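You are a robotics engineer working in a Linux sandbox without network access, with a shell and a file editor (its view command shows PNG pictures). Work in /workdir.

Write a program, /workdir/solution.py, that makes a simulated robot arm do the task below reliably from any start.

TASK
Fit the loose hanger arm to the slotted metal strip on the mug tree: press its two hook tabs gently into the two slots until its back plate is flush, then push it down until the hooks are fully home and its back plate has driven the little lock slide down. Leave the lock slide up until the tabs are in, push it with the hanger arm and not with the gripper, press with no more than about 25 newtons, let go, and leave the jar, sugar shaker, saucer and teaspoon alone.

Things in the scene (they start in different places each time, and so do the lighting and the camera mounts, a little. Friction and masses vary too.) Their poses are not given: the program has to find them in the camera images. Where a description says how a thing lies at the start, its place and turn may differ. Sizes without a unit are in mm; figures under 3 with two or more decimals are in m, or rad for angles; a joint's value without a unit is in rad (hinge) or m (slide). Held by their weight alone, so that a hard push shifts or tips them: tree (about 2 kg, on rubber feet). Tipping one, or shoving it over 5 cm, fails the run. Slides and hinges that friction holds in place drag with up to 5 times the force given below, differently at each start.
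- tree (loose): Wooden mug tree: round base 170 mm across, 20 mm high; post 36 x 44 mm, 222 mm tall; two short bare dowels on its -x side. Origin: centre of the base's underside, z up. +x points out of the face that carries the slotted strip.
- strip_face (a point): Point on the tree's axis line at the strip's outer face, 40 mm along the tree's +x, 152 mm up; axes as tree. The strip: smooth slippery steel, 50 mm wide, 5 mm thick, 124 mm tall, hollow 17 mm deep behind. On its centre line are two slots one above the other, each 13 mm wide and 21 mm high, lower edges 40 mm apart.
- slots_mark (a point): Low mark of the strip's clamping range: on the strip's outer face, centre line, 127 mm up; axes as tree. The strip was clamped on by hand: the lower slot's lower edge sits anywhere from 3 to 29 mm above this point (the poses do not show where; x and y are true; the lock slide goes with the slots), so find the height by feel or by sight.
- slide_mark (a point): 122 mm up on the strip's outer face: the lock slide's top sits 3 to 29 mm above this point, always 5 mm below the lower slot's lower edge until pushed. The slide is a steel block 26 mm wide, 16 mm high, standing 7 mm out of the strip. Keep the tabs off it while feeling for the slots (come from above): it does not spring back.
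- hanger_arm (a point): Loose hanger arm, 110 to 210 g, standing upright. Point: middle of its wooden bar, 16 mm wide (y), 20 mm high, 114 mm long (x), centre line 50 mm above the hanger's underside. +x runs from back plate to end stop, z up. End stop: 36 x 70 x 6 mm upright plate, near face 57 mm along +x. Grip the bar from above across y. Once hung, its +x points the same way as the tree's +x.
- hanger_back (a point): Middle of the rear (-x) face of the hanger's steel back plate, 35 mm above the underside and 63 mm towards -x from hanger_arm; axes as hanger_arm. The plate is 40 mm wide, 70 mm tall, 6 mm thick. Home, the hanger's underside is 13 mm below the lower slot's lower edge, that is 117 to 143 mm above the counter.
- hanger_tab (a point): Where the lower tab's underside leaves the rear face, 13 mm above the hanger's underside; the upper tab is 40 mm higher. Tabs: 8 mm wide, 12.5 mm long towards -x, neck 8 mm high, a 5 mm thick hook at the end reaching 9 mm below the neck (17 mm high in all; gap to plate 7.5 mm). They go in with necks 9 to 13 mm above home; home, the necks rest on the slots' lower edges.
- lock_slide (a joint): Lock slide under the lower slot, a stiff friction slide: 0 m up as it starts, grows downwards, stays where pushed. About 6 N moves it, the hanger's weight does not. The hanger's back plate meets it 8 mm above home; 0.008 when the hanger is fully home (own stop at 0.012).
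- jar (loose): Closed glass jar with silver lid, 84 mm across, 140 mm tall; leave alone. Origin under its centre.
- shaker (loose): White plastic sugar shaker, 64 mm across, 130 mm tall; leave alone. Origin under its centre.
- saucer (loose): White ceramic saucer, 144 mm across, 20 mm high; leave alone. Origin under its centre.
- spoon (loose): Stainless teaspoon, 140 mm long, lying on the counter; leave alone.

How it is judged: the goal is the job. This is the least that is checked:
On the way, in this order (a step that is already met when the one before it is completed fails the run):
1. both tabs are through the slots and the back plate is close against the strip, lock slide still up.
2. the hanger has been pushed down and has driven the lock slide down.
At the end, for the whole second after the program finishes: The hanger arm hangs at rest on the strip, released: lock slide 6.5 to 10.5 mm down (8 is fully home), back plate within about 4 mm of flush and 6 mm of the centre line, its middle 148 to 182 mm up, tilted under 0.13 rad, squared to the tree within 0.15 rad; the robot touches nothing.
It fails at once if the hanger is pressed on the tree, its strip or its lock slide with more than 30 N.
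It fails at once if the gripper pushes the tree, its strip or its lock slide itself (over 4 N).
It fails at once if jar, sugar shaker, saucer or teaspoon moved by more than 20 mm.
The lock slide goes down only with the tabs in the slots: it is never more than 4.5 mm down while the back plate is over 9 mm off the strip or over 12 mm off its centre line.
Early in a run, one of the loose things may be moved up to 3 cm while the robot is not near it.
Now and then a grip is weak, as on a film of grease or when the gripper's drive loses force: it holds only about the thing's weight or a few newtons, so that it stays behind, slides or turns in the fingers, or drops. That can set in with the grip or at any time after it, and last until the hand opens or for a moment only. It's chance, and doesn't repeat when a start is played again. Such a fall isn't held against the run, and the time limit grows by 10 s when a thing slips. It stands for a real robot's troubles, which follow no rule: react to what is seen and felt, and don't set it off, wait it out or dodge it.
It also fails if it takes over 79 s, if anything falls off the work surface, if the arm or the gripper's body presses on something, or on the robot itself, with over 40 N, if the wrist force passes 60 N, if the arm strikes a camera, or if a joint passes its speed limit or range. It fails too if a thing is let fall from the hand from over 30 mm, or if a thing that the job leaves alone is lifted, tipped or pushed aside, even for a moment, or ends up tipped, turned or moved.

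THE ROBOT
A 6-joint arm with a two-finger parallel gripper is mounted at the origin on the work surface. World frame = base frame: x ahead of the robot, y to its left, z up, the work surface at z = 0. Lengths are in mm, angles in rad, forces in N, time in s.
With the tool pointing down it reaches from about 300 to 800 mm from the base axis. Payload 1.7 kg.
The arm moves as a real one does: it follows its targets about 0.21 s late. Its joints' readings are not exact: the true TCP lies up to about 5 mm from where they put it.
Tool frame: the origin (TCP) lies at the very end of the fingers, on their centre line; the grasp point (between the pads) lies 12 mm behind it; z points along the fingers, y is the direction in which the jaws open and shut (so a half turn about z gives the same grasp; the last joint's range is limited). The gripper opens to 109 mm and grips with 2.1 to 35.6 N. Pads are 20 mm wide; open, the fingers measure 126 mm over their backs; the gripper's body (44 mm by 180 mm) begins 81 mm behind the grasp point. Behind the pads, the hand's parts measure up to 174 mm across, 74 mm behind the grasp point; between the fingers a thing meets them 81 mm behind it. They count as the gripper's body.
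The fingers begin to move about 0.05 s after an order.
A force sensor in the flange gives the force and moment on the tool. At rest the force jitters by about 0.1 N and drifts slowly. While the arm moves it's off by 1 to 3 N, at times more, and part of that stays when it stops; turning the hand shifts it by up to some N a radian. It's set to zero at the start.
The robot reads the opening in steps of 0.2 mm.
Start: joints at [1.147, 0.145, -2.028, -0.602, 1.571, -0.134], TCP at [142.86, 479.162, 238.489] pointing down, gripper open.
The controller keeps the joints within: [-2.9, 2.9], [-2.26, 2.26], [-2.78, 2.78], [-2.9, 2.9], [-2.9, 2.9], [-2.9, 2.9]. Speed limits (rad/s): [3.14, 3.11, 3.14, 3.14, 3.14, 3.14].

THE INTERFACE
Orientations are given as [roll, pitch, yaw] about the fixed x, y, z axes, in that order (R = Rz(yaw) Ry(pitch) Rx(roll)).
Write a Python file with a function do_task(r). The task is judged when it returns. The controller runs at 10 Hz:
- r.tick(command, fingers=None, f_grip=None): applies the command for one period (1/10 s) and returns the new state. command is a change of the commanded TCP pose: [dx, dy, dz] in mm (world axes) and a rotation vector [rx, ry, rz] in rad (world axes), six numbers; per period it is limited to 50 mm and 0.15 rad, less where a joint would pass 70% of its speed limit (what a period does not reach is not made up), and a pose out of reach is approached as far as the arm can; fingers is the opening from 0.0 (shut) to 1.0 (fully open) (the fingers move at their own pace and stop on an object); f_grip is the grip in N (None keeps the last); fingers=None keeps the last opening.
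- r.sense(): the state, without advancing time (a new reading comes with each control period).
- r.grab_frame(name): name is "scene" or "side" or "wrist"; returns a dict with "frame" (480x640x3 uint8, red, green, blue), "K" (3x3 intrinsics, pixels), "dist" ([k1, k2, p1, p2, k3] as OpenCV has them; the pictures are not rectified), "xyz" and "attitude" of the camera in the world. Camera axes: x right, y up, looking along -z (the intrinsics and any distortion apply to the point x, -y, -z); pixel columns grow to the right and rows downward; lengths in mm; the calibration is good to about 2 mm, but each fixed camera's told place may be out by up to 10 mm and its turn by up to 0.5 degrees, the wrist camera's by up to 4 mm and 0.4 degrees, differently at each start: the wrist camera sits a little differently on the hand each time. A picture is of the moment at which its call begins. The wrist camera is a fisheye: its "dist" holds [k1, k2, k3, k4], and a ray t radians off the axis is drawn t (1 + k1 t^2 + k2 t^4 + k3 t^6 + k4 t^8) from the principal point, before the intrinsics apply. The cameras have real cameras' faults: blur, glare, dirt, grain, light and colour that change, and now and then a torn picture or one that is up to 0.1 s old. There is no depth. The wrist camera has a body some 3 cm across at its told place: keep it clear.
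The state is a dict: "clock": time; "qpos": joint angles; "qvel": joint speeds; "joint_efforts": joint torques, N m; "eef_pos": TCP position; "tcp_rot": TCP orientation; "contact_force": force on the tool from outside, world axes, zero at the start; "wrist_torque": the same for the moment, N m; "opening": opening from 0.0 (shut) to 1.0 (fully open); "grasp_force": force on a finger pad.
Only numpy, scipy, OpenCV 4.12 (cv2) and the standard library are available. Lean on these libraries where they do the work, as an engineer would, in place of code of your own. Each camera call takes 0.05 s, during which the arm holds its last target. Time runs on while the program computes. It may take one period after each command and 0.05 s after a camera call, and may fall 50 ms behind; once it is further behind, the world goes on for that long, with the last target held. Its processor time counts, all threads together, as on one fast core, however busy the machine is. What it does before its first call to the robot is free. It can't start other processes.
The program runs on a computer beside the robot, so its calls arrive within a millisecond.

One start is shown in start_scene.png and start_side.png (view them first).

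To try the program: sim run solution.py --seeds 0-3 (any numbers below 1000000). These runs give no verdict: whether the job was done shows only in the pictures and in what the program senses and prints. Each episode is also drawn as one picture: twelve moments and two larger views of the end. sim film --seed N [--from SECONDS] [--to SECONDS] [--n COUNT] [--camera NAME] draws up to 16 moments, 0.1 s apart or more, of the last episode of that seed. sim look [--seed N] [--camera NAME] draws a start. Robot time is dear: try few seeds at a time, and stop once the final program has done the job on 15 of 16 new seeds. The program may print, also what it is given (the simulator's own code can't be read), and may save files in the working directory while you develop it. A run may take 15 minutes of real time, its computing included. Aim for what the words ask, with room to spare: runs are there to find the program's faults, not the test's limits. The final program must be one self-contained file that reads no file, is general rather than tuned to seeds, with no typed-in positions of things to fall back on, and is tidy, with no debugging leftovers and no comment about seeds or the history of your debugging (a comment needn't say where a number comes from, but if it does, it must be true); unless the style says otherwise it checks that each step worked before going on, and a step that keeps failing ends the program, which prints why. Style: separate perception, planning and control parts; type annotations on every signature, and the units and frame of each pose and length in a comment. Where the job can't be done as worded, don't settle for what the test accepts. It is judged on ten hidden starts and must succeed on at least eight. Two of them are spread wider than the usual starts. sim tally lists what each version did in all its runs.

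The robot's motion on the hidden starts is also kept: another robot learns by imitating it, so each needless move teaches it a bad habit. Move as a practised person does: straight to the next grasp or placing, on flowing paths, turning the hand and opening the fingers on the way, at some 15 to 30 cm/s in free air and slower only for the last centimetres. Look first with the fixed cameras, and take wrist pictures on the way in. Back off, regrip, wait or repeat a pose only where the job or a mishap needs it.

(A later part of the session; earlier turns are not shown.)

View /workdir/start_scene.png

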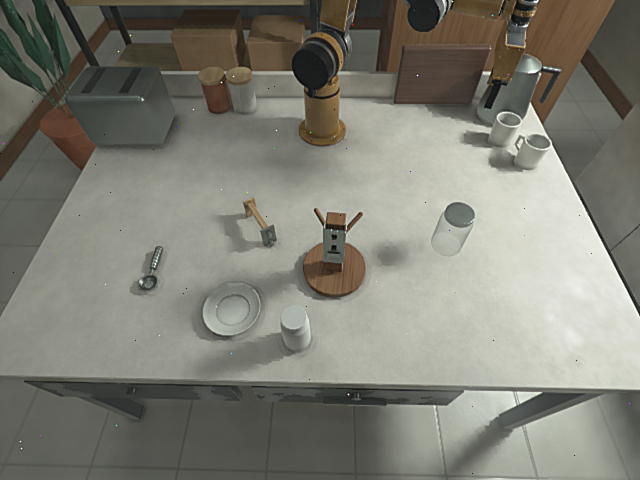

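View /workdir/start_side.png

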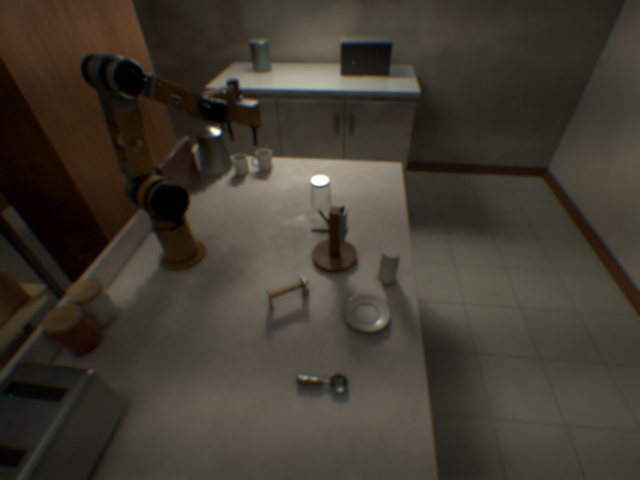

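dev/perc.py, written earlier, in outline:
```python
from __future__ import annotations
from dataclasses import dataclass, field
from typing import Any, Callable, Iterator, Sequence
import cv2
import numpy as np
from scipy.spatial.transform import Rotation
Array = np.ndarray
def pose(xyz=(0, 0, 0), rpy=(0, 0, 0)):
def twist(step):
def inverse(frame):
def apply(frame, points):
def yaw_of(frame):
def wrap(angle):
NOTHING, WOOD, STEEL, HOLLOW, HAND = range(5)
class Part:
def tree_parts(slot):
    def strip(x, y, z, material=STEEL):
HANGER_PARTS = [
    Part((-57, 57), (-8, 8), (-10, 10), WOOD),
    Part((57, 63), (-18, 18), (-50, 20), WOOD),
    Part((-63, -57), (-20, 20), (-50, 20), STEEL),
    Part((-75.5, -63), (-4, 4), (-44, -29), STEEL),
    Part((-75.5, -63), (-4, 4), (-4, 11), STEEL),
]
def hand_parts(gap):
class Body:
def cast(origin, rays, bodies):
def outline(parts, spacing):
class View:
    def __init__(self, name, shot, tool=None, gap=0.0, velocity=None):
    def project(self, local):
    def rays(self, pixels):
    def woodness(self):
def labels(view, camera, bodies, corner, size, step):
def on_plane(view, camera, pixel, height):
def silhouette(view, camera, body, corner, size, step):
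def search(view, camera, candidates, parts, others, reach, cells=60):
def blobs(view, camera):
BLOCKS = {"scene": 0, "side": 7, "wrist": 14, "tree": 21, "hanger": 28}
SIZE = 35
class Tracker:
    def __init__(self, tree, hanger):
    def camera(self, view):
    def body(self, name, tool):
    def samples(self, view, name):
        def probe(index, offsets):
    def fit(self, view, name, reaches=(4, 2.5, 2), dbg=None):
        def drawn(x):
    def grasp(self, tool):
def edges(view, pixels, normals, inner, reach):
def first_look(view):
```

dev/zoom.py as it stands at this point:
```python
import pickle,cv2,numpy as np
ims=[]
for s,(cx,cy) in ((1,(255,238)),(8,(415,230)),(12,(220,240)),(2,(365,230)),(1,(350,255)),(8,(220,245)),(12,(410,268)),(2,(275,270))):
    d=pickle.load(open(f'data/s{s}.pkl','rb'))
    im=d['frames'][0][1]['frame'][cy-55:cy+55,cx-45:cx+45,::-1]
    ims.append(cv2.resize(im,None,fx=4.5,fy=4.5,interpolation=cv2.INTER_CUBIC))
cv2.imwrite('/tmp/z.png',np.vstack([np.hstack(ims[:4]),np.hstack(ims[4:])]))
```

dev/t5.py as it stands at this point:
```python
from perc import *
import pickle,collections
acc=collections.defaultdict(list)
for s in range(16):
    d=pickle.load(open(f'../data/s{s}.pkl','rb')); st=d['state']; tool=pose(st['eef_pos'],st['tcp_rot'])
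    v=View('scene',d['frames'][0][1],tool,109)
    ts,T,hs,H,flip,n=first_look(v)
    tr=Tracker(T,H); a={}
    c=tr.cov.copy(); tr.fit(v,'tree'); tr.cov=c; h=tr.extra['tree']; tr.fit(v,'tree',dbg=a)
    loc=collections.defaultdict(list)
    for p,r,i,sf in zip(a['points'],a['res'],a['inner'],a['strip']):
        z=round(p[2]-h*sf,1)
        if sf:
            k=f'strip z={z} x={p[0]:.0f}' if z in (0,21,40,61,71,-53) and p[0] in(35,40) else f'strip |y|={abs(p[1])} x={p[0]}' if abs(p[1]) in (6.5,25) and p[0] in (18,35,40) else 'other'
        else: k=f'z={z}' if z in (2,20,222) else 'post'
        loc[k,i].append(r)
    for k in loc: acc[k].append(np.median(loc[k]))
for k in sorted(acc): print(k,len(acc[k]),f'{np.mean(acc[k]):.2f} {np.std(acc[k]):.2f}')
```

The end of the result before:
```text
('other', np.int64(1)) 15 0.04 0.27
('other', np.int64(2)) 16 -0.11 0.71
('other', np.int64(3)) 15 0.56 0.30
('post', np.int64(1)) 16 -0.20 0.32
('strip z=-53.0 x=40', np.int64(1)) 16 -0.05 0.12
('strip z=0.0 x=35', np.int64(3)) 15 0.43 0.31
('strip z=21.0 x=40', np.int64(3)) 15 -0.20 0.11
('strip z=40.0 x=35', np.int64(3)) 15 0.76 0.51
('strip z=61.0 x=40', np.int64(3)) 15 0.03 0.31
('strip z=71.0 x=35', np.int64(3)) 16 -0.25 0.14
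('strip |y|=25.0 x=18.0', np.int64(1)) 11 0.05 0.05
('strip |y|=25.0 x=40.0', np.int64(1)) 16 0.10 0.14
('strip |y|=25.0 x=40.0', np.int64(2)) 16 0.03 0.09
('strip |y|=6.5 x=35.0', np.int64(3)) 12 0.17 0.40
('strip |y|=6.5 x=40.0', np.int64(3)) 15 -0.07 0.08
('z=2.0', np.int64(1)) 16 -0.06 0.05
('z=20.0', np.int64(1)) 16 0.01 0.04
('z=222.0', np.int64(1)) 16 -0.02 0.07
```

```bash
cd /workdir; cat > solution.py <<'E'
"""Hang the loose hanger arm on the mug tree's slotted strip.

Lengths are in mm, angles in rad, forces in N and times in s. A pose is a 4x4 matrix that takes
points from a thing's own frame to the world (robot base) frame, unless its comment says otherwise.
"""
from __future__ import annotations

import itertools
from dataclasses import dataclass
from typing import Any, Callable, Sequence

import cv2
import numpy as np
from scipy.spatial.transform import Rotation

cv2.setNumThreads(1)
Array = np.ndarray
Span = tuple[float, float]


class TaskFailed(Exception):
    """A step kept failing; the message says which and why."""


# ======================================================================================
# Geometry
# ======================================================================================

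def pose(xyz: Sequence[float] = (0, 0, 0), rpy: Sequence[float] = (0, 0, 0)) -> Array:
    """Pose from a position (mm) and roll, pitch and yaw about the fixed axes (rad)."""
    matrix = np.eye(4)
    matrix[:3, :3] = Rotation.from_euler("xyz", rpy).as_matrix()
    matrix[:3, 3] = xyz
    return matrix


def twist(step: Array) -> Array:
    """Pose from a shift (mm) followed by a rotation vector (rad)."""
    matrix = np.eye(4)
    matrix[:3, :3] = cv2.Rodrigues(np.array(step[3:6], float))[0]
    matrix[:3, 3] = step[:3]
    return matrix


def inverse(frame: Array) -> Array:
    return np.linalg.inv(frame)


def apply(frame: Array, points: Any) -> Array:
    """Points (mm) taken from a pose's own frame to its parent frame."""
    return np.asarray(points, float) @ frame[:3, :3].T + frame[:3, 3]


def yaw_of(frame: Array) -> float:
    return float(np.arctan2(frame[1, 0], frame[0, 0]))


def rpy_of(frame: Array) -> Array:
    return Rotation.from_matrix(frame[:3, :3]).as_euler("xyz")


def wrap(angle: float) -> float:
    return (angle + np.pi) % (2 * np.pi) - np.pi


def limit(vector: Array, size: float) -> Array:
    """The vector, shortened to the given size if it is longer."""
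    return vector * min(1.0, size / max(np.linalg.norm(vector), 1e-9))


# ======================================================================================
# Models of the things
# ======================================================================================

NOTHING, WOOD, STEEL, HOLLOW, HAND = range(5)

STRIP_FACE = 40.0             # mm along the tree's x
SLOT_RANGE = (130.0, 156.0)   # mm up the tree: where the lower slot's lower edge may be
PLATE_BACK = -63.0            # mm along the hanger's x: rear face of the back plate
TAB_LENGTH = 12.5             # mm behind the back plate
NECK = -37.0                  # mm along the hanger's z: underside of the lower tab's neck
BAR_HEIGHT = 50.0             # mm from the hanger's underside to its origin
BAR_WIDTH = 16.0              # mm along the hanger's y
FULL_OPENING = 109.0          # mm between the pads


@dataclass(frozen=True)
class Part:
    """A box, or the upright cylinder within it; spans in mm in its body's frame."""
    x: Span
    y: Span
    z: Span
    material: int
    round: bool = False
    on_strip: bool = False    # goes up and down with the clamped strip


@dataclass(frozen=True)
class Body:
    frame: Array              # pose in the world, mm
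    parts: Sequence[Part]


def tree_parts(slot: float) -> list[Part]:
    """The tree, with the lower slot's lower edge `slot` mm up its z."""
    def strip(x: Span, y: Span, z: Span = (-53, 71), material: int = STEEL) -> Part:
        return Part(x, y, (slot + z[0], slot + z[1]), material, on_strip=True)

    face, centre = (35, 40), (-6.5, 6.5)
    return [
        Part((-85, 85), (-85, 85), (2, 20), WOOD, round=True),
        Part((-18, 18), (-22, 22), (20, 222), WOOD),
        strip(face, (-25, -6.5)), strip(face, (6.5, 25)),
        strip(face, centre, (-53, 0)), strip(face, centre, (21, 40)), strip(face, centre, (61, 71)),
        strip((18, 35), (-25, -21)), strip((18, 35), (21, 25)),
        strip((18, 34.9), (-21, 21), (-52, 64), HOLLOW),
        strip((40, 47), (-13, 13), (-21, -5)),
    ]


HANGER_PARTS = [
    Part((-57, 57), (-8, 8), (-10, 10), WOOD),
    Part((57, 63), (-18, 18), (-50, 20), WOOD),
    Part((-63, -57), (-20, 20), (-50, 20), STEEL),
    Part((-75.5, -63), (-4, 4), (-46, -29), STEEL),
    Part((-75.5, -63), (-4, 4), (-6, 11), STEEL),
]


def hand_parts(gap: float) -> list[Part]:
    """What of the hand hides things from the cameras (tool frame), with the pads `gap` mm apart."""
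    parts = [Part((-22, 22), (-92, 92), (-165, -93), HAND), Part((-45, 45), (-45, 45), (-330, -165), HAND)]
    for depth, thickness, z in ((10, 9, (-30, 1)), (9, 15, (-86, -30)), (17, 36, (-93, -86))):
        inner, outer = gap / 2, gap / 2 + thickness
        parts += [Part((-depth, depth), y, z, HAND) for y in ((inner, outer), (-outer, -inner))]
    return parts


def cast(origin: Array, rays: Array, bodies: Sequence[Body]) -> tuple[Array, Array]:
    """Distance (mm) to, and material of, the first part that each unit ray (world frame) meets."""
    depth = np.full(len(rays), np.inf, np.float32)
    material = np.full(len(rays), NOTHING, np.uint8)
    for body in bodies:
        start = apply(inverse(body.frame), origin).astype(np.float32)
        along = (body.frame[:3, :3].T @ rays.T).astype(np.float32)
        along[np.abs(along) < 1e-7] = 1e-7
        for part in body.parts:
            bounds = np.array([part.x, part.y, part.z], np.float32) - start[:, None]
            first, second = bounds[:, :1] / along, bounds[:, 1:] / along
            enter, leave = np.minimum(first, second).max(0), np.maximum(first, second).min(0)
            if part.round:
                flat = along[0] ** 2 + along[1] ** 2
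                middle = -(start[:2] @ along[:2]) / flat
                half = np.sqrt(np.maximum(middle ** 2 - (start[:2] @ start[:2] - part.x[1] ** 2) / flat, 0))
                enter, leave = np.maximum(enter, middle - half), np.minimum(leave, middle + half)
            hit = (enter < leave) & (enter > 0) & (enter < depth)
            depth[hit], material[hit] = enter[hit], part.material
    return depth, material


def outline(parts: Sequence[Part], spacing: float = 5.0) -> tuple[Array, Array, Array]:
    """Points `spacing` mm apart on the parts' edges (body frame), their tangents, and which are on the strip."""
    samples = []
    for part in parts:
        if part.round:
            radius = part.x[1]
            for angle, z in itertools.product(np.arange(0, 2 * np.pi, 2 * spacing / radius), part.z):
                cos, sin = np.cos(angle), np.sin(angle)
                samples.append((radius * cos, radius * sin, z, -sin, cos, 0, False))
        elif part.material != HOLLOW:
            for axis, tangent in enumerate(np.eye(3)):
                stops = [part.x, part.y, part.z]
                count = max(1, round(np.ptp(stops[axis]) / spacing))
                stops[axis] = np.linspace(*stops[axis], 2 * count + 1)[1::2]
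                samples += [(*point, *tangent, part.on_strip) for point in itertools.product(*stops)]
    table = np.array(samples, float)
    return table[:, :3], table[:, 3:6], table[:, 6] > 0


# ======================================================================================
# Perception
# ======================================================================================

class View:
    """One picture, its lens, and where the hand was when it was taken."""

    def __init__(self, name: str, shot: dict[str, Any], tool: Array, gap: float, velocity: Array) -> None:
        self.name = name
        self.matrix, self.dist = np.asarray(shot["K"], float), np.asarray(shot["dist"], float)
        self.told = pose(shot["xyz"], shot["attitude"]) @ np.diag([1.0, -1.0, -1.0, 1.0])  # OpenCV axes
        self.tool = tool                                                                  # TCP pose
        self.hand = Body(tool, hand_parts(gap))
        self.velocity = velocity                                                          # TCP, mm/s, world
        image = cv2.GaussianBlur(shot["frame"].astype(np.float32), (0, 0), 0.7)
        counter = image[120:270:5, 200:440:5]
        balance = np.median((counter[..., 0] + 1) / (counter[..., 2] + 1))
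        self.red, self.blue = image[..., 0].copy(), image[..., 2] * balance
        self.warm = self.red - self.blue   # zero on the counter, in shadow or not

    def project(self, local: Array) -> Array:
        """Pixels of points given in the camera's frame (mm)."""
        radius = np.hypot(local[..., 0], local[..., 1]) + 1e-9
        if self.name == "wrist":
            off_axis, terms = np.arctan2(radius, local[..., 2]), self.dist[3::-1]
        else:
            off_axis, terms = radius / local[..., 2], self.dist[[4, 1, 0]]
        drawn = off_axis * np.polyval([*terms, 1.0], off_axis ** 2)
        return local[..., :2] * (drawn / radius)[..., None] * np.diag(self.matrix)[:2] + self.matrix[:2, 2]

    def rays(self, camera: Array, pixels: Array) -> Array:
        """Unit rays (world frame) through pixels, for the given camera pose."""
        undistort = cv2.fisheye.undistortPoints if self.name == "wrist" else cv2.undistortPoints
        flat = undistort(np.array(pixels, float).reshape(-1, 1, 2), self.matrix, self.dist).reshape(-1, 2)
        rays = np.c_[flat, np.ones(len(flat))] @ camera[:3, :3].T
        return rays / np.linalg.norm(rays, axis=1, keepdims=True)

    def on_plane(self, camera: Array, pixel: Array, height: float) -> Array:
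        """The world point (mm) at the given height that a pixel shows."""
        ray = self.rays(camera, pixel)[0]
        return camera[:3, 3] + ray * (height - camera[2, 3]) / ray[2]

    def woodness(self) -> Array:
        """Per pixel, from 0 (grey or white) to 1 (the colour of wood)."""
        return np.clip((np.log((self.red + 8) / (self.blue + 8)) - 0.10) / 0.20, 0, 1)


def wood_patches(view: View, camera: Array) -> list[Array]:
    """Centres (pixels) of the wood-coloured patches within the arm's reach, largest first."""
    reach = [(250, -480, 30), (250, 480, 30), (850, 480, 30), (850, -480, 30)]   # mm, world
    mask = np.zeros(view.warm.shape, np.uint8)
    cv2.fillConvexPoly(mask, view.project(apply(inverse(camera), reach)).astype(np.int32), 1)
    mask = cv2.morphologyEx(mask & (view.woodness() > 0.5), cv2.MORPH_OPEN, np.ones((3, 3)))
    _, _, stats, centres = cv2.connectedComponentsWithStats(mask)
    areas = stats[:, cv2.CC_STAT_AREA]
    return [centres[i] for i in np.argsort(-areas) if i > 0 and areas[i] > 30]


def match(view: View, camera: Array, guesses: Sequence[Array], parts: Sequence[Part],
          others: Sequence[Body], reach: float) -> list[tuple[float, Array]]:
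    """Slide each guessed pose up to `reach` mm at its own height until its wood covers the picture's.

    Returns a score (1 is perfect) and the moved pose for each guess. `others` are left out of the picture.
    """
    def grid(first: Array, cells: Array, pitch: int) -> Array:
        return np.mgrid[:cells[1], :cells[0]][::-1].reshape(2, -1).T * pitch + first + (pitch - 1) / 2

    to_camera = inverse(camera)
    corners = [point for part in parts for point in itertools.product(part.x, part.y, part.z)]
    pixels = np.concatenate([view.project(apply(to_camera @ frame, corners)) for frame in guesses])
    step = max(1, round(np.ptp(pixels, axis=0).max() / 70))
    distance = np.linalg.norm(guesses[0][:3, 3] - camera[:3, 3])
    margin = int(reach * view.matrix[0, 0] / distance / step) + 1
    corner = np.floor(pixels.min(0)) - 3 * step
    size = (np.ptp(pixels, axis=0) / step).astype(int) + 7
    outer, area = corner - margin * step, size + 2 * margin
    wood = cv2.warpAffine(view.woodness() - 0.5, np.c_[np.eye(2), -outer], tuple(area * step))
    wood = cv2.resize(wood, tuple(area), interpolation=cv2.INTER_AREA)
    cells = area // 2 + 1
    hidden = cast(camera[:3, 3], view.rays(camera, grid(outer, cells, 2 * step)), others)[1]
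    hidden = cv2.dilate(hidden.reshape(cells[::-1]), np.ones((3, 3))).repeat(2, 0).repeat(2, 1)
    wood[hidden[:area[1], :area[0]] != NOTHING] = 0

    rays = view.rays(camera, grid(corner, size, step))
    results = []
    for frame in guesses:
        material = cast(camera[:3, 3], rays, [Body(frame, parts)])[1].reshape(size[::-1])
        inside = (material == WOOD).astype(np.float32)
        around = np.maximum(cv2.dilate(inside, np.ones((5, 5))), material == STEEL) - inside
        template = inside / max(inside.sum(), 1) - around / max(around.sum(), 1)
        _, score, _, where = cv2.minMaxLoc(cv2.matchTemplate(wood, template.astype(np.float32), cv2.TM_CCORR))
        pixel = view.project(apply(to_camera, frame[:3, 3])) + (np.array(where) - margin) * step
        moved = frame.copy()
        moved[:3, 3] = view.on_plane(camera, pixel, frame[2, 3])
        results.append((score, moved))
    return sorted(results, key=lambda result: -result[0])


def turned(frame: Array, angles: Sequence[float]) -> list[Array]:
    """The pose turned on the spot about the vertical by each angle."""
    return [pose(frame[:3, 3], (0, 0, angle)) @ pose(-frame[:3, 3]) @ frame for angle in angles]


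@dataclass
class Edges:
    """Points on a body's visible edges between two materials."""
    points: Array             # mm, body frame
    on_strip: Array
    normals: Array            # unit, in the picture, pointing out of `inner`
    inner: Array              # WOOD where one side is wood, else the darker side's material


def visible_edges(view: View, camera: Array, body: Body, others: Sequence[Body]) -> Edges | None:
    """The body's edges that the view shows with a clear 2 pixels on either side."""
    points, tangents, on_strip = outline(body.parts)
    to_camera = inverse(camera) @ body.frame
    local = apply(to_camera, points)
    distance = np.linalg.norm(local, axis=1)
    pixels = view.project(local)
    along = view.project(apply(to_camera, points + tangents)) - pixels
    length = np.linalg.norm(along, axis=1)
    normals = along[:, ::-1] * (1, -1) / np.maximum(length, 1e-6)[:, None]

    def probe(index: Array, offset: float) -> list[Array]:
        sides = pixels[index, None] + normals[index, None] * [[-offset], [offset]]
        return [found.reshape(-1, 2) for found in cast(camera[:3, 3], view.rays(camera, sides), [body, *others])]

    keep = np.flatnonzero((length * distance > 0.3 * view.matrix[0, 0]) & (local[:, 2] > 0.3 * distance))
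    if len(keep) == 0:
        return None
    depth, material = probe(keep, 0.1)
    wood, hollow = (material == WOOD).any(1), (material == HOLLOW).any(1)
    seen = (np.abs(depth.min(1) - distance[keep]) < 3) & (material[:, 0] != material[:, 1])
    seen &= material.max(1) != HAND
    # A slot's walls are lit or dark by chance, and loose steel merges with its shadow.
    seen &= np.where(hollow, ~wood & (points[keep, 0] == STRIP_FACE), wood | on_strip[keep])
    inner = np.where(wood, WOOD, np.where(hollow, HOLLOW, STEEL))
    keep, material, inner = keep[seen], material[seen], inner[seen]
    if len(keep) == 0:
        return None
    clear = (probe(keep, 2.0)[1] == material).all(1)
    keep, material, inner = keep[clear], material[clear], inner[clear]
    outward = normals[keep] * np.where(material[:, 0] == inner, 1, -1)[:, None]
    return Edges(points[keep], on_strip[keep], outward, inner) if len(keep) >= 15 else None


def measure_edges(view: View, edges: Edges, pixels: Array, reach: float) -> tuple[Array, Array]:
    """How far (pixels) along each normal the picture's edge lies, and how clear it is (0 to 1)."""
    steps = np.arange(-reach - 1, reach + 1.01, 0.5)
    spots = (pixels[:, None] + edges.normals[:, None] * steps[:, None]).astype(np.float32)
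    warm, blue = (cv2.remap(channel, spots, None, cv2.INTER_LINEAR, borderMode=cv2.BORDER_REPLICATE)
                  for channel in (view.warm, view.blue))
    profile = np.where((edges.inner == WOOD)[:, None], -warm, blue)
    slope = profile[:, 2:] - profile[:, :-2]
    middle, steps = slope[:, 1:-1], steps[2:-2]
    peaks = (middle >= slope[:, :-2]) & (middle > slope[:, 2:]) & (middle > 0)
    best = (peaks * middle * np.exp(-0.5 * (steps / reach) ** 2)).argmax(1)
    rows = np.arange(len(pixels))
    before, top, after = (slope[rows, best + k] for k in range(3))
    offset = steps[best] + 0.25 * (before - after) / np.minimum(before - 2 * top + after, -1e-3)
    found = peaks[rows, best]
    return np.where(found, offset, 0), found * top ** 2 / (top ** 2 + 5.0 ** 2)


class Tracker:
    """Kalman filter over the tree, the hanger and the errors of the three camera mounts.

    Each has a pose and one more number. The tree's pose is in the world; the hanger's is in the world, or
    in the tool frame while it is held; a camera's is relative to its told pose. The number is the slot
    height (mm) for the tree, and for a camera how much too wide it draws wood (pixels).
    """
    START = {"scene": 0, "side": 7, "wrist": 14, "tree": 21, "hanger": 28}
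    EDGE_NOISE = 0.6          # pixels
    PICTURE_AGE = 0.03        # s, spread

    def __init__(self) -> None:
        self.frames = {name: np.eye(4) for name in self.START}
        self.extra = dict.fromkeys(self.START, 0.0) | {"tree": float(np.mean(SLOT_RANGE))}
        self.known: set[str] = set()
        self.held = False
        fixed = [6, 6, 6, 0.005, 0.005, 0.005, 0.4]
        wrist = [2.5, 2.5, 2.5, 0.004, 0.004, 0.004, 0.4]
        standing = [20, 20, 0.6, 0.004, 0.004, 0.3, 8]
        self.cov = np.diag(np.square(fixed + fixed + wrist + standing + standing))
        heights = [self.START["tree"] + 2, self.START["hanger"] + 2]
        self.cov[np.ix_(heights, heights)] += 2.5 ** 2   # the arm misjudges the counter's height alike at both

    def camera(self, view: View) -> Array:
        return view.told @ self.frames[view.name]

    def body(self, name: str, tool: Array) -> Body:
        if name == "tree":
            return Body(self.frames[name], tree_parts(self.extra[name]))
        return Body(tool @ self.frames[name] if self.held else self.frames[name], HANGER_PARTS)

    def others(self, name: str, view: View) -> list[Body]:
        return [view.hand] + [self.body(other, view.tool) for other in self.known - {name}]

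    def loosen(self, name: str, spread: Sequence[float]) -> None:
        """Allow for a move of about `spread` (three mm, three rad, the thing's own axes)."""
        index = self.START[name] + np.arange(6)
        self.cov[index, index] += np.square(spread)

    def place(self, name: str, frame: Array) -> None:
        """Start a thing afresh from a rough pose on the counter."""
        self.frames[name] = frame
        self.known.add(name)
        self.loosen(name, (20, 20, 0, 0, 0, 0.2))

    def take(self, tool: Array) -> None:
        """The fingers have closed on the bar, which centres and squares it between them."""
        seen = inverse(tool) @ self.frames["hanger"]
        self.frames["hanger"] = pose((seen[0, 3], 0, seen[2, 3]), (np.pi, 0, 0))
        self.held = True
        squared = self.START["hanger"] + np.array([1, 3, 5])
        self.cov[squared, :] = self.cov[:, squared] = 0
        self.loosen("hanger", (1.0, 0.2, 0.2, 0.003, 0.003, 0.003))

    def release(self, tool: Array) -> None:
        self.frames["hanger"] = tool @ self.frames["hanger"]
        self.held = False

    def fit(self, view: View, name: str, dbg: Any = None) -> float:
        """Update from a body's edges in a view; returns the share of them that was found (0: not used)."""
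        camera, body = self.camera(view), self.body(name, view.tool)
        edges = visible_edges(view, camera, body, self.others(name, view))
        if edges is None:
            return 0.0

        def drawn(error: Array) -> Array:
            points = edges.points + np.outer(edges.on_strip, (0, 0, error[13]))
            world = apply(body.frame @ twist(error[7:13]), points) + error[14:]
            swell = (self.extra[view.name] + error[6]) * (edges.inner == WOOD)
            return view.project(apply(inverse(camera @ twist(error[:6])), world)) + edges.normals * swell[:, None]

        # The errors: camera (7), body (7), and a shift (mm, world) that holds for this picture alone.
        index = np.concatenate([self.START[key] + np.arange(7) for key in (view.name, name)])
        on_hand = (view.name == "wrist", name == "hanger" and self.held)
        drift = self.PICTURE_AGE * view.velocity * (on_hand[0] != on_hand[1])
        prior = np.zeros((17, 17))
        prior[:14, :14] = self.cov[np.ix_(index, index)]
        prior[14:, 14:] = np.eye(3) * (0.3 if on_hand[0] else 0.6) ** 2 + np.outer(drift, drift)
        information = np.linalg.inv(prior)

        error = np.zeros(17)
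        base = drawn(error)
        jacobian = np.stack([((drawn(d) - base) * edges.normals).sum(1) for d in np.eye(17) * 1e-4], 1) / 1e-4
        for reach in (5.0, 3.0, 2.0):
            offset, clarity = measure_edges(view, edges, drawn(error), reach)
            change = np.zeros(17)
            for softness in (1.0, 0.5, 0.25, 0.25):
                residual = offset - jacobian @ change
                weight = clarity / (1 + (residual / (softness * reach)) ** 2) ** 1.5 / self.EDGE_NOISE ** 2
                evidence = information + (jacobian.T * weight) @ jacobian
                change = np.linalg.solve(evidence, jacobian.T @ (weight * offset) - information @ error)
            error += change
        share = float(np.mean((clarity > 0.3) & (np.abs(residual) < 0.8)))
        surprise = float(np.sqrt(error @ information @ error))
        if dbg is not None: dbg.update(pix=drawn(error), res=residual, normals=edges.normals, weight=clarity, inner=edges.inner, points=edges.points, strip=edges.on_strip, x=error, share=share, surprise=surprise)
        if share < 0.55 or surprise > 6.0:
            return 0.0

        gain = self.cov[:, index] @ information[:14, :14]
        self.cov += gain @ (np.linalg.inv(evidence) - prior)[:14, :14] @ gain.T
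        self.cov = (self.cov + self.cov.T) / 2
        for key, step in zip(self.START, (gain @ error[:14]).reshape(-1, 7)):
            self.frames[key] = self.frames[key] @ twist(step)
            self.extra[key] += step[6]
        return share

    def acquire(self, view: View, name: str, guesses: Sequence[Array], reach: float) -> bool:
        """Find a thing on the counter within `reach` mm of one of the guessed poses."""
        camera, parts, others = self.camera(view), self.body(name, view.tool).parts, self.others(name, view)
        rough = match(view, camera, guesses, parts, others, reach)
        rivals = [rough[0]] + [each for each in rough if np.abs(each[1] - rough[0][1])[:3, :3].max() > 1][:1]
        score, frame = max((match(view, camera, turned(frame, np.linspace(-0.14, 0.14, 5)), parts, others, 6)[0]
                            for _, frame in rivals), key=lambda result: result[0])
        self.score = score
        if score < 0.3:
            return False
        before = self.frames[name], self.cov.copy(), set(self.known)
        self.place(name, frame)
        if self.fit(view, name):
            return True
        self.frames[name], self.cov, self.known = before
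        return False

    def find(self, view: View, name: str) -> bool:
        """Look for a thing all over the counter, in a fixed camera's picture."""
        camera = self.camera(view)
        for pixel in wood_patches(view, camera)[:6]:
            if name == "tree":
                guesses = turned(pose(view.on_plane(camera, pixel, 50) * (1, 1, 0)), np.arange(-1.5, 1.6, 0.25))
            elif cast(camera[:3, 3], view.rays(camera, pixel), self.others(name, view))[1][0] == NOTHING:
                guesses = turned(pose(view.on_plane(camera, pixel, BAR_HEIGHT)), np.arange(24) * np.pi / 12)
            else:
                continue
            if self.acquire(view, name, guesses, 70 if name == "tree" else 35):
                return True
        return False

    def follow(self, view: View, name: str) -> bool:
        """Refine a thing's pose; if it is not where it was, look for it close by."""
        return self.fit(view, name) > 0 or self.acquire(view, name, turned(self.frames[name], (-0.25, 0, 0.25)), 50)


# ======================================================================================
# Planning
# ======================================================================================

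GRIP_ALONG = -20.0            # mm along the hanger's x
GRIP_DEPTH = -12.0            # mm along the hanger's z, of the TCP
WRIST_LIMIT = 2.86            # rad, last joint
SHOULDER_OFFSET = 66.8        # mm from the arm's plane to the TCP
ENTRY = 11.0                  # mm above home at which the necks go in


@dataclass
class Waypoint:
    xyz: Array                # TCP, mm, world
    yaw: float                # of the tool's x, rad, world, not wrapped
    speed: float              # mm/s on the way to it
    blend: float = 0.0        # mm before it at which the path bends off to the next


def base_angle(xyz: Array) -> float:
    """The first joint's angle with the TCP at `xyz` (mm, world), pointing down."""
    return float(np.arctan2(xyz[1], xyz[0]) - np.arcsin(SHOULDER_OFFSET / np.hypot(xyz[0], xyz[1])))


def reachable_yaw(xyz: Array, yaw: float, near: float | None = None) -> float:
    """The tool yaw closest to `yaw` that the last joint allows at `xyz`, on the same turn as `near`."""
    base = base_angle(xyz)
    centre = base if near is None else near
    return float(np.clip(centre + wrap(yaw - centre), base - WRIST_LIMIT, base + WRIST_LIMIT))


def grasp_route(hanger: Array, near: float, clear: float) -> list[Waypoint]:
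    grip = apply(hanger, (GRIP_ALONG, 0, GRIP_DEPTH))
    yaw = reachable_yaw(grip, yaw_of(hanger), near)
    up = np.array([0, 0, 1.0])
    return [Waypoint(np.r_[grip[:2], clear], yaw, 280, 50), Waypoint(grip + 45 * up, yaw, 160, 15), Waypoint(grip, yaw, 80)]


def seat(tracker: Tracker, out: float, side: float, up: float) -> tuple[Array, float]:
    """TCP position (mm, world) and yaw with the held hanger's lower neck this far from home (mm, tree axes)."""
    tree, in_hand = tracker.frames["tree"], tracker.frames["hanger"]
    neck = apply(tree, (STRIP_FACE + out, side, tracker.extra["tree"] + up))
    yaw = yaw_of(tree) + yaw_of(in_hand)
    return neck - apply(pose(rpy=(np.pi, 0, yaw)) @ in_hand, (PLATE_BACK, 0, NECK)), yaw


def carry_route(tracker: Tracker, start: Array, yaw: float) -> list[Waypoint]:
    side = np.sign(apply(inverse(tracker.frames["tree"]), start)[1])
    return [Waypoint(np.r_[start[:2], 215], yaw, 220, 60),
            Waypoint(*seat(tracker, 45, side * 110, 80), 250, 25),
            Waypoint(*seat(tracker, 32, side * 45, 70), 90, 10),
            Waypoint(*seat(tracker, 24, 0, 35), 90, 10),
            Waypoint(*seat(tracker, TAB_LENGTH + 5, 0, ENTRY), 60)]


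# ======================================================================================
# Control
# ======================================================================================

class Arm:
    PERIOD = 0.1              # s
    ACCELERATION = 550.0      # mm/s^2
    TURN_RATE = 1.4           # rad/s
    TURN_ACCELERATION = 3.0   # rad/s^2

    def __init__(self, robot: Any) -> None:
        self.robot = robot
        self.state = robot.sense()
        self.velocity = np.zeros(3)        # measured, mm/s, world
        self.sent = self.state["clock"] - self.PERIOD
        self.resync()

    def resync(self) -> None:
        self.xyz = np.array(self.state["eef_pos"], float)
        self.yaw = float(self.state["qpos"][0] - self.state["qpos"][5])

    @property
    def tool(self) -> Array:
        return pose(self.state["eef_pos"], self.state["tcp_rot"])

    @property
    def gap(self) -> float:
        return self.state["opening"] * FULL_OPENING

    def step(self, shift: Any = (0, 0, 0), turn: float = 0.0, gap: float | None = None, grip: float | None = None) -> None:
        before = self.state
        self.sent = before["clock"]
        self.state = self.robot.tick([*shift, 0.0, 0.0, turn], None if gap is None else gap / FULL_OPENING, grip)
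        self.xyz, self.yaw = self.xyz + shift, self.yaw + turn
        self.velocity = (self.state["eef_pos"] - before["eef_pos"]) / (self.state["clock"] - before["clock"])

    def look(self, name: str) -> View:
        self.state = self.robot.sense()
        view = View(name, self.robot.grab_frame(name), self.tool, self.gap, self.velocity)
        self.state = self.robot.sense()
        return view

    def travel(self, route: Callable[[], list[Waypoint]], watch: Callable[[int], None] | None = None, gap: float | None = None) -> None:
        leg, velocity, turn_rate = 0, np.zeros(3), 0.0
        while True:
            points = route()
            goal, last = points[leg], leg == len(points) - 1
            ahead, turn = goal.xyz - self.xyz, goal.yaw - self.yaw
            distance = max(float(np.linalg.norm(ahead)), 1e-6)
            if not last and distance < max(goal.blend, 0.6 * self.PERIOD * np.linalg.norm(velocity)):
                leg += 1
                continue
            span = float(np.clip(self.state["clock"] - self.sent, self.PERIOD, 1.5 * self.PERIOD))
            if last and distance < 2.0 and abs(turn) < 0.02:
                self.step(ahead, turn, gap)
                return
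            onward = 0.0 if last else min(goal.speed, points[leg + 1].speed)
            braking = np.sqrt(onward ** 2 + 1.2 * self.ACCELERATION * max(distance - goal.blend, 0))
            speed = min(goal.speed, braking, distance / span, max(distance - goal.blend / 2, 0) * self.TURN_RATE / max(abs(turn), 1e-6))
            velocity = velocity + limit(ahead / distance * speed - velocity, self.ACCELERATION * span)
            wanted = min(self.TURN_RATE, abs(turn) / span, np.sqrt(self.TURN_ACCELERATION * abs(turn)),
                         1.3 * abs(turn) * max(speed, 20) / max(distance - goal.blend, 1))
            turn_rate += np.clip(np.sign(turn) * wanted - turn_rate, *np.array([-1, 1]) * self.TURN_ACCELERATION * span)
            self.step(limit(velocity * span, 48.0), float(np.clip(turn_rate * span, -0.148, 0.148)), gap)
            if watch:
                watch(leg)


def do_task(r: Any) -> None:
    np.set_printoptions(precision=2, suppress=True, linewidth=200)
    arm, tracker = Arm(r), Tracker()
    view = arm.look("scene")
    assert tracker.find(view, "tree") and tracker.find(view, "hanger")
    view = arm.look("side")
    tracker.fit(view, "tree"); tracker.fit(view, "hanger")
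    near = reachable_yaw(tracker.frames["hanger"][:3, 3], yaw_of(tracker.frames["hanger"]))

    def watch_hanger(leg: int) -> None:
        if leg > 0 and arm.state["eef_pos"][2] > 70:
            tracker.follow(arm.look("wrist"), "hanger")
    arm.travel(lambda: grasp_route(tracker.frames["hanger"], near, 280), watch_hanger, 50)
    tracker.fit(arm.look("wrist"), "hanger")
    arm.step(gap=0, grip=35)
    tracker.follow(arm.look("scene"), "tree")
    for _ in range(3): arm.step()
    arm.resync()
    tracker.take(arm.tool)
    tracker.fit(arm.look("wrist"), "hanger")
    print("gap", arm.gap)
    start, yaw = arm.xyz.copy(), arm.yaw

    def watch_tree(leg: int) -> None:
        if leg > 1:
            view = arm.look("wrist")
            tracker.fit(view, "tree"); tracker.fit(view, "hanger")
    arm.travel(lambda: carry_route(tracker, start, yaw), watch_tree)
    for _ in range(3): arm.step()
    for n in ("wrist", "side", "scene"):
        view = arm.look(n); tracker.fit(view, "tree"); tracker.fit(view, "hanger")
    arm.step(seat(tracker, TAB_LENGTH + 5, 0, ENTRY)[0] - arm.xyz)
    for _ in range(3): arm.step()
    R = tracker.frames["tree"][:3, :3]
    zero, tz = arm.state["contact_force"].copy(), arm.state["wrist_torque"].copy()
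    def rep(tag):
        F = R.T @ (arm.state["contact_force"] - zero); M = R.T @ (arm.state["wrist_torque"] - tz)
        home = seat(tracker, 0, 0, 0)[0]
        print(tag, f'{arm.state["clock"]:.1f}', R.T @ (arm.xyz - home), R.T @ (arm.state["eef_pos"] - home), F, M, f'{arm.gap:.1f} {arm.state["grasp_force"]:.0f}')
        return F
    for i in range(40):
        arm.step(R @ (-0.7, 0, 0))
        if rep("in")[0] > 2.5: break
    for _ in range(4): arm.step(); rep("hold")
    arm.step(R @ (1.5, 0, 0))
    for _ in range(4): arm.step(); rep("hold")
    for i in range(45):
        arm.step(R @ (0, 0, -0.5))
        if np.linalg.norm(rep("down")) > 18: break
    for _ in range(3): arm.step(); rep("hold")
    arm.step(R @ (0, 0, 2))
    for _ in range(3): arm.step(); rep("hold")
    arm.step(gap=50); arm.step(); arm.step()
    arm.travel(lambda p=arm.xyz + (0, 0, 60): [Waypoint(p, arm.yaw, 150)])
E
cat > dev/wrap.py <<'E'
"""Development wrapper: runs solution.py and records states, frames and fits."""
import sys, pickle, numpy as np, time
sys.path.insert(0,'/workdir'); sys.dont_write_bytecode=True
import solution as S
class Rec:
    def __init__(s,r): s.r=r; s.log=[]; s.frames=[]; s.fits=[]
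    def sense(s): return s.r.sense()
    def tick(s,c,fingers=None,f_grip=None):
        st=s.r.tick(c,fingers,f_grip); s.log.append((list(c),fingers,st)); return st
    def grab_frame(s,n):
        st=s.r.sense(); f=s.r.grab_frame(n); s.frames.append((n,f,st)); return f
def run(r,fn=None):
    R=Rec(r); fit=S.Tracker.fit
    def f2(self,view,name,*a,**k):
        d={}; out=fit(self,view,name,*a,dbg=d,**k)
        R.fits.append((len(R.frames)-1,name,out,d,{k:v.copy() for k,v in self.frames.items()},dict(self.extra),np.sqrt(np.diag(self.cov)),self.held)); return out
    S.Tracker.fit=f2
    try: (fn or S.do_task)(R)
    finally:
        key=int(R.frames[0][1]['xyz'][0]*100)
        pickle.dump((R.log,R.frames,R.fits),open(f'/workdir/data/run_{key}.pkl','wb')); print('KEY',key)
def do_task(r): run(r)
E
cat > dev/go.sh <<'E'
#!/bin/bash
# usage: go.sh program seeds
cd /workdir; sim run $1 --seeds $2 > /tmp/o 2>&1
awk '/^seed [0-9]+:/{s=$2} /KEY/{sub(":","",s); print s,$2}' /tmp/o | while read s k; do mv data/run_$k.pkl data/r$s.pkl; done; grep -v KEY /tmp/o
E
chmod +x dev/go.sh
cat > dev/fits.py <<'E'
import sys,pickle,numpy as np,cv2,types
sys.path.insert(0,'/workdir'); import solution as S
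from perc import overlay
np.set_printoptions(precision=1,suppress=True,linewidth=220)
log,fr,fits=pickle.load(open(f'/workdir/data/r{sys.argv[1]}.pkl','rb'))
by={}
for i,name,out,d,F,X,sd,held in fits:
    n,f,st=fr[i]; o=S.Tracker.START[name]
    print(i,f"{st['clock']:.2f} {n:5s} {name:6s} z={st['eef_pos'][2]:.0f} n={len(d.get('res',[]))} sh={d.get('share',0):.2f} su={d.get('surprise',0):.1f} {'ok' if out else '--'}",F[name][:3,3],np.degrees(S.rpy_of(F[name])),f"h={X['tree']:.1f} b={X[n]:.2f}",'cam',F['wrist'][:3,3],np.degrees(S.rpy_of(F['wrist'])),'sd',sd[o:o+3],'jit',d.get('x',np.zeros(17))[14:])
    by.setdefault(i,[]).append(d)
ims=[]
sel=[int(a) for a in sys.argv[2:]] or list(by)
for i in sel:
    if not any(by.get(i,[])): continue
    v=types.SimpleNamespace(raw=fr[i][1]['frame']); im=overlay(v,by[i],150,320 if len(sel)>12 else 400); cv2.putText(im,str(i),(3,15),0,.6,(0,0,255)); ims.append(im)
c=5 if len(sel)>12 else 4
while len(ims)%c: ims.append(ims[0]*0)
cv2.imwrite('/tmp/z.png',np.vstack([np.hstack(ims[i:i+c]) for i in range(0,len(ims),c)]))
E
cd dev; cat > t6.py <<'E'
import sys,pickle,time,numpy as np
sys.path.insert(0,'/workdir'); from solution import *
np.set_printoptions(precision=1,suppress=True,linewidth=200)
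for s in range(16):
    d=pickle.load(open(f'../data/s{s}.pkl','rb')); st=d['state']; tool=pose(st['eef_pos'],st['tcp_rot'])
    t0=time.process_time(); tr=Tracker()
    v=View('scene',d['frames'][0][1],tool,109,np.zeros(3))
    a=tr.find(v,'tree'); sa=tr.score; b=tr.find(v,'hanger'); h0=tr.extra['tree']
    t1=time.process_time()
    v=View('side',d['frames'][1][1],tool,109,np.zeros(3)); d1={};d2={}
    c=tr.fit(v,'tree',d1); e=tr.fit(v,'hanger',d2)
    T,H=tr.frames['tree'],tr.frames['hanger']
    print(s,a,b,f'{sa:.2f} {tr.score:.2f}',T[:3,3],f'{np.degrees(yaw_of(T)):.1f} h={h0:.1f} {tr.extra["tree"]:.1f}',H[:3,3],f'{np.degrees(yaw_of(H)):.1f} side {c:.2f} {e:.2f} su {d1.get("surprise",0):.1f} {d2.get("surprise",0):.1f} t {t1-t0:.2f}',tr.frames['scene'][:3,3],np.degrees(rpy_of(tr.frames['scene'])))
E
python3 t6.py
```

```text
0 True True 0.89 0.77 [498.5  78.3  -1.2] -25.8 h=153.2 153.8 [ 530.  -193.2   49. ] 83.7 side 0.71 0.97 su 3.3 0.5 t 0.14 [ 7.3  4.3 -2.5] [ 0.1 -0.1  0.2]
1 True True 0.80 0.87 [ 542.5 -137.8   -3.9] 22.5 h=132.0 131.5 [560.1  99.4  47.9] 30.3 side 0.80 0.85 su 3.4 1.3 t 0.09 [ 7.9 -3.5 -7.3] [0.2 0.  0.1]
2 True True 0.86 0.86 [511.2 114.5  -3.5] -21.8 h=146.2 146.7 [ 637.8 -109.6   48.6] 106.5 side 0.82 0.96 su 4.0 1.3 t 0.09 [  7.7   1.  -12.4] [ 0.2 -0.   0.2]
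3 True True 0.84 0.84 [ 521.6 -111.8   -2.1] 3.4 h=133.2 133.5 [428.3 140.2  49. ] 142.1 side 0.83 0.89 su 2.8 2.3 t 0.08 [ 4.5 -1.7 -5.9] [0.1 0.1 0.1]
4 True True 0.91 0.85 [449.6 252.3  -1.3] -21.6 h=144.0 144.5 [579.5 -82.6  49.2] 21.4 side 0.82 0.88 su 2.2 1.7 t 0.09 [ 3.5  0.3 -0.2] [0.  0.2 0.1]
5 True True 0.87 0.84 [ 540.2 -203.6   -2.8] -11.3 h=156.1 156.2 [438.4 255.   48.3] -160.4 side 0.83 0.85 su 3.3 0.7 t 0.09 [ 7.9 -2.  -4.1] [0.  0.2 0.1]
6 True True 0.85 0.79 [484.1 145.9  -1.7] -6.3 h=133.1 133.4 [ 529.2 -168.2   48.9] 126.2 side 0.90 0.87 su 3.6 1.6 t 0.08 [ 7.4  0.6 -4.1] [0.2 0.2 0.1]
7 True True 0.89 0.88 [ 425.9 -203.8   -2.8] -14.4 h=141.7 142.6 [575.3 105.1  47.7] -33.0 side 0.79 0.84 su 3.9 2.7 t 0.09 [10.1 -0.1 -5. ] [-0.  -0.1 -0.1]
8 True True 0.87 0.82 [473.9 247.4  -2.8] 14.1 h=142.9 142.7 [ 527.7 -283.9   48.9] -65.8 side 0.74 0.82 su 2.5 0.6 t 0.09 [ 1.1 -5.1 -6.9] [ 0.3  0.3 -0.2]
9 True True 0.89 0.82 [ 389.2 -209.7   -2.6] 14.1 h=142.2 142.5 [615.7  36.1  48.5] -31.7 side 0.64 0.89 su 3.4 2.5 t 0.09 [ 8.   1.5 -5.5] [ 0.2 -0.2 -0.2]
10 True True 0.87 0.86 [435.3  87.3  -1.9] -19.4 h=154.5 154.6 [ 504.6 -157.4   49.4] 36.3 side 0.59 0.73 su 3.0 0.6 t 0.09 [ 5.7 -0.9 -6.1] [0.3 0.1 0.1]
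11 True True 0.88 0.91 [562.  125.1  -2.5] -24.4 h=144.5 144.9 [ 505.4 -204.2   49.4] -176.7 side 0.89 0.83 su 3.3 1.5 t 0.09 [  6.   -1.2 -11.3] [ 0.1  0.1 -0.1]
12 True True 0.87 0.61 [ 583.9 -271.4   -3. ] -17.7 h=153.0 153.0 [571.7 234.8  48.9] -124.7 side 0.81 0.90 su 2.5 2.3 t 0.09 [ 7.  -3.8 -8.4] [ 0.2  0.1 -0.3]
13 True True 0.88 0.84 [ 467.2 -227.5   -2.6] -13.2 h=155.7 156.2 [573.7 209.7  48.7] -5.4 side 0.85 0.85 su 3.2 1.7 t 0.09 [ 6.   0.7 -6.4] [ 0.2 -0.  -0.2]
14 True True 0.88 0.81 [ 593.6 -189.7   -3.5] 18.0 h=145.1 144.8 [620.  269.8  47.9] 113.6 side 0.82 0.80 su 3.3 1.5 t 0.09 [ 6.  -1.4 -5.5] [ 0.1 -0.1  0.2]
15 True True 0.86 0.84 [436.1 110.7  -3.1] -25.1 h=154.7 154.9 [ 477.2 -236.3   49. ] -132.8 side 0.79 0.83 su 3.5 1.2 t 0.09 [  6.9  -2.  -11.2] [0.3 0.  0.1]
```

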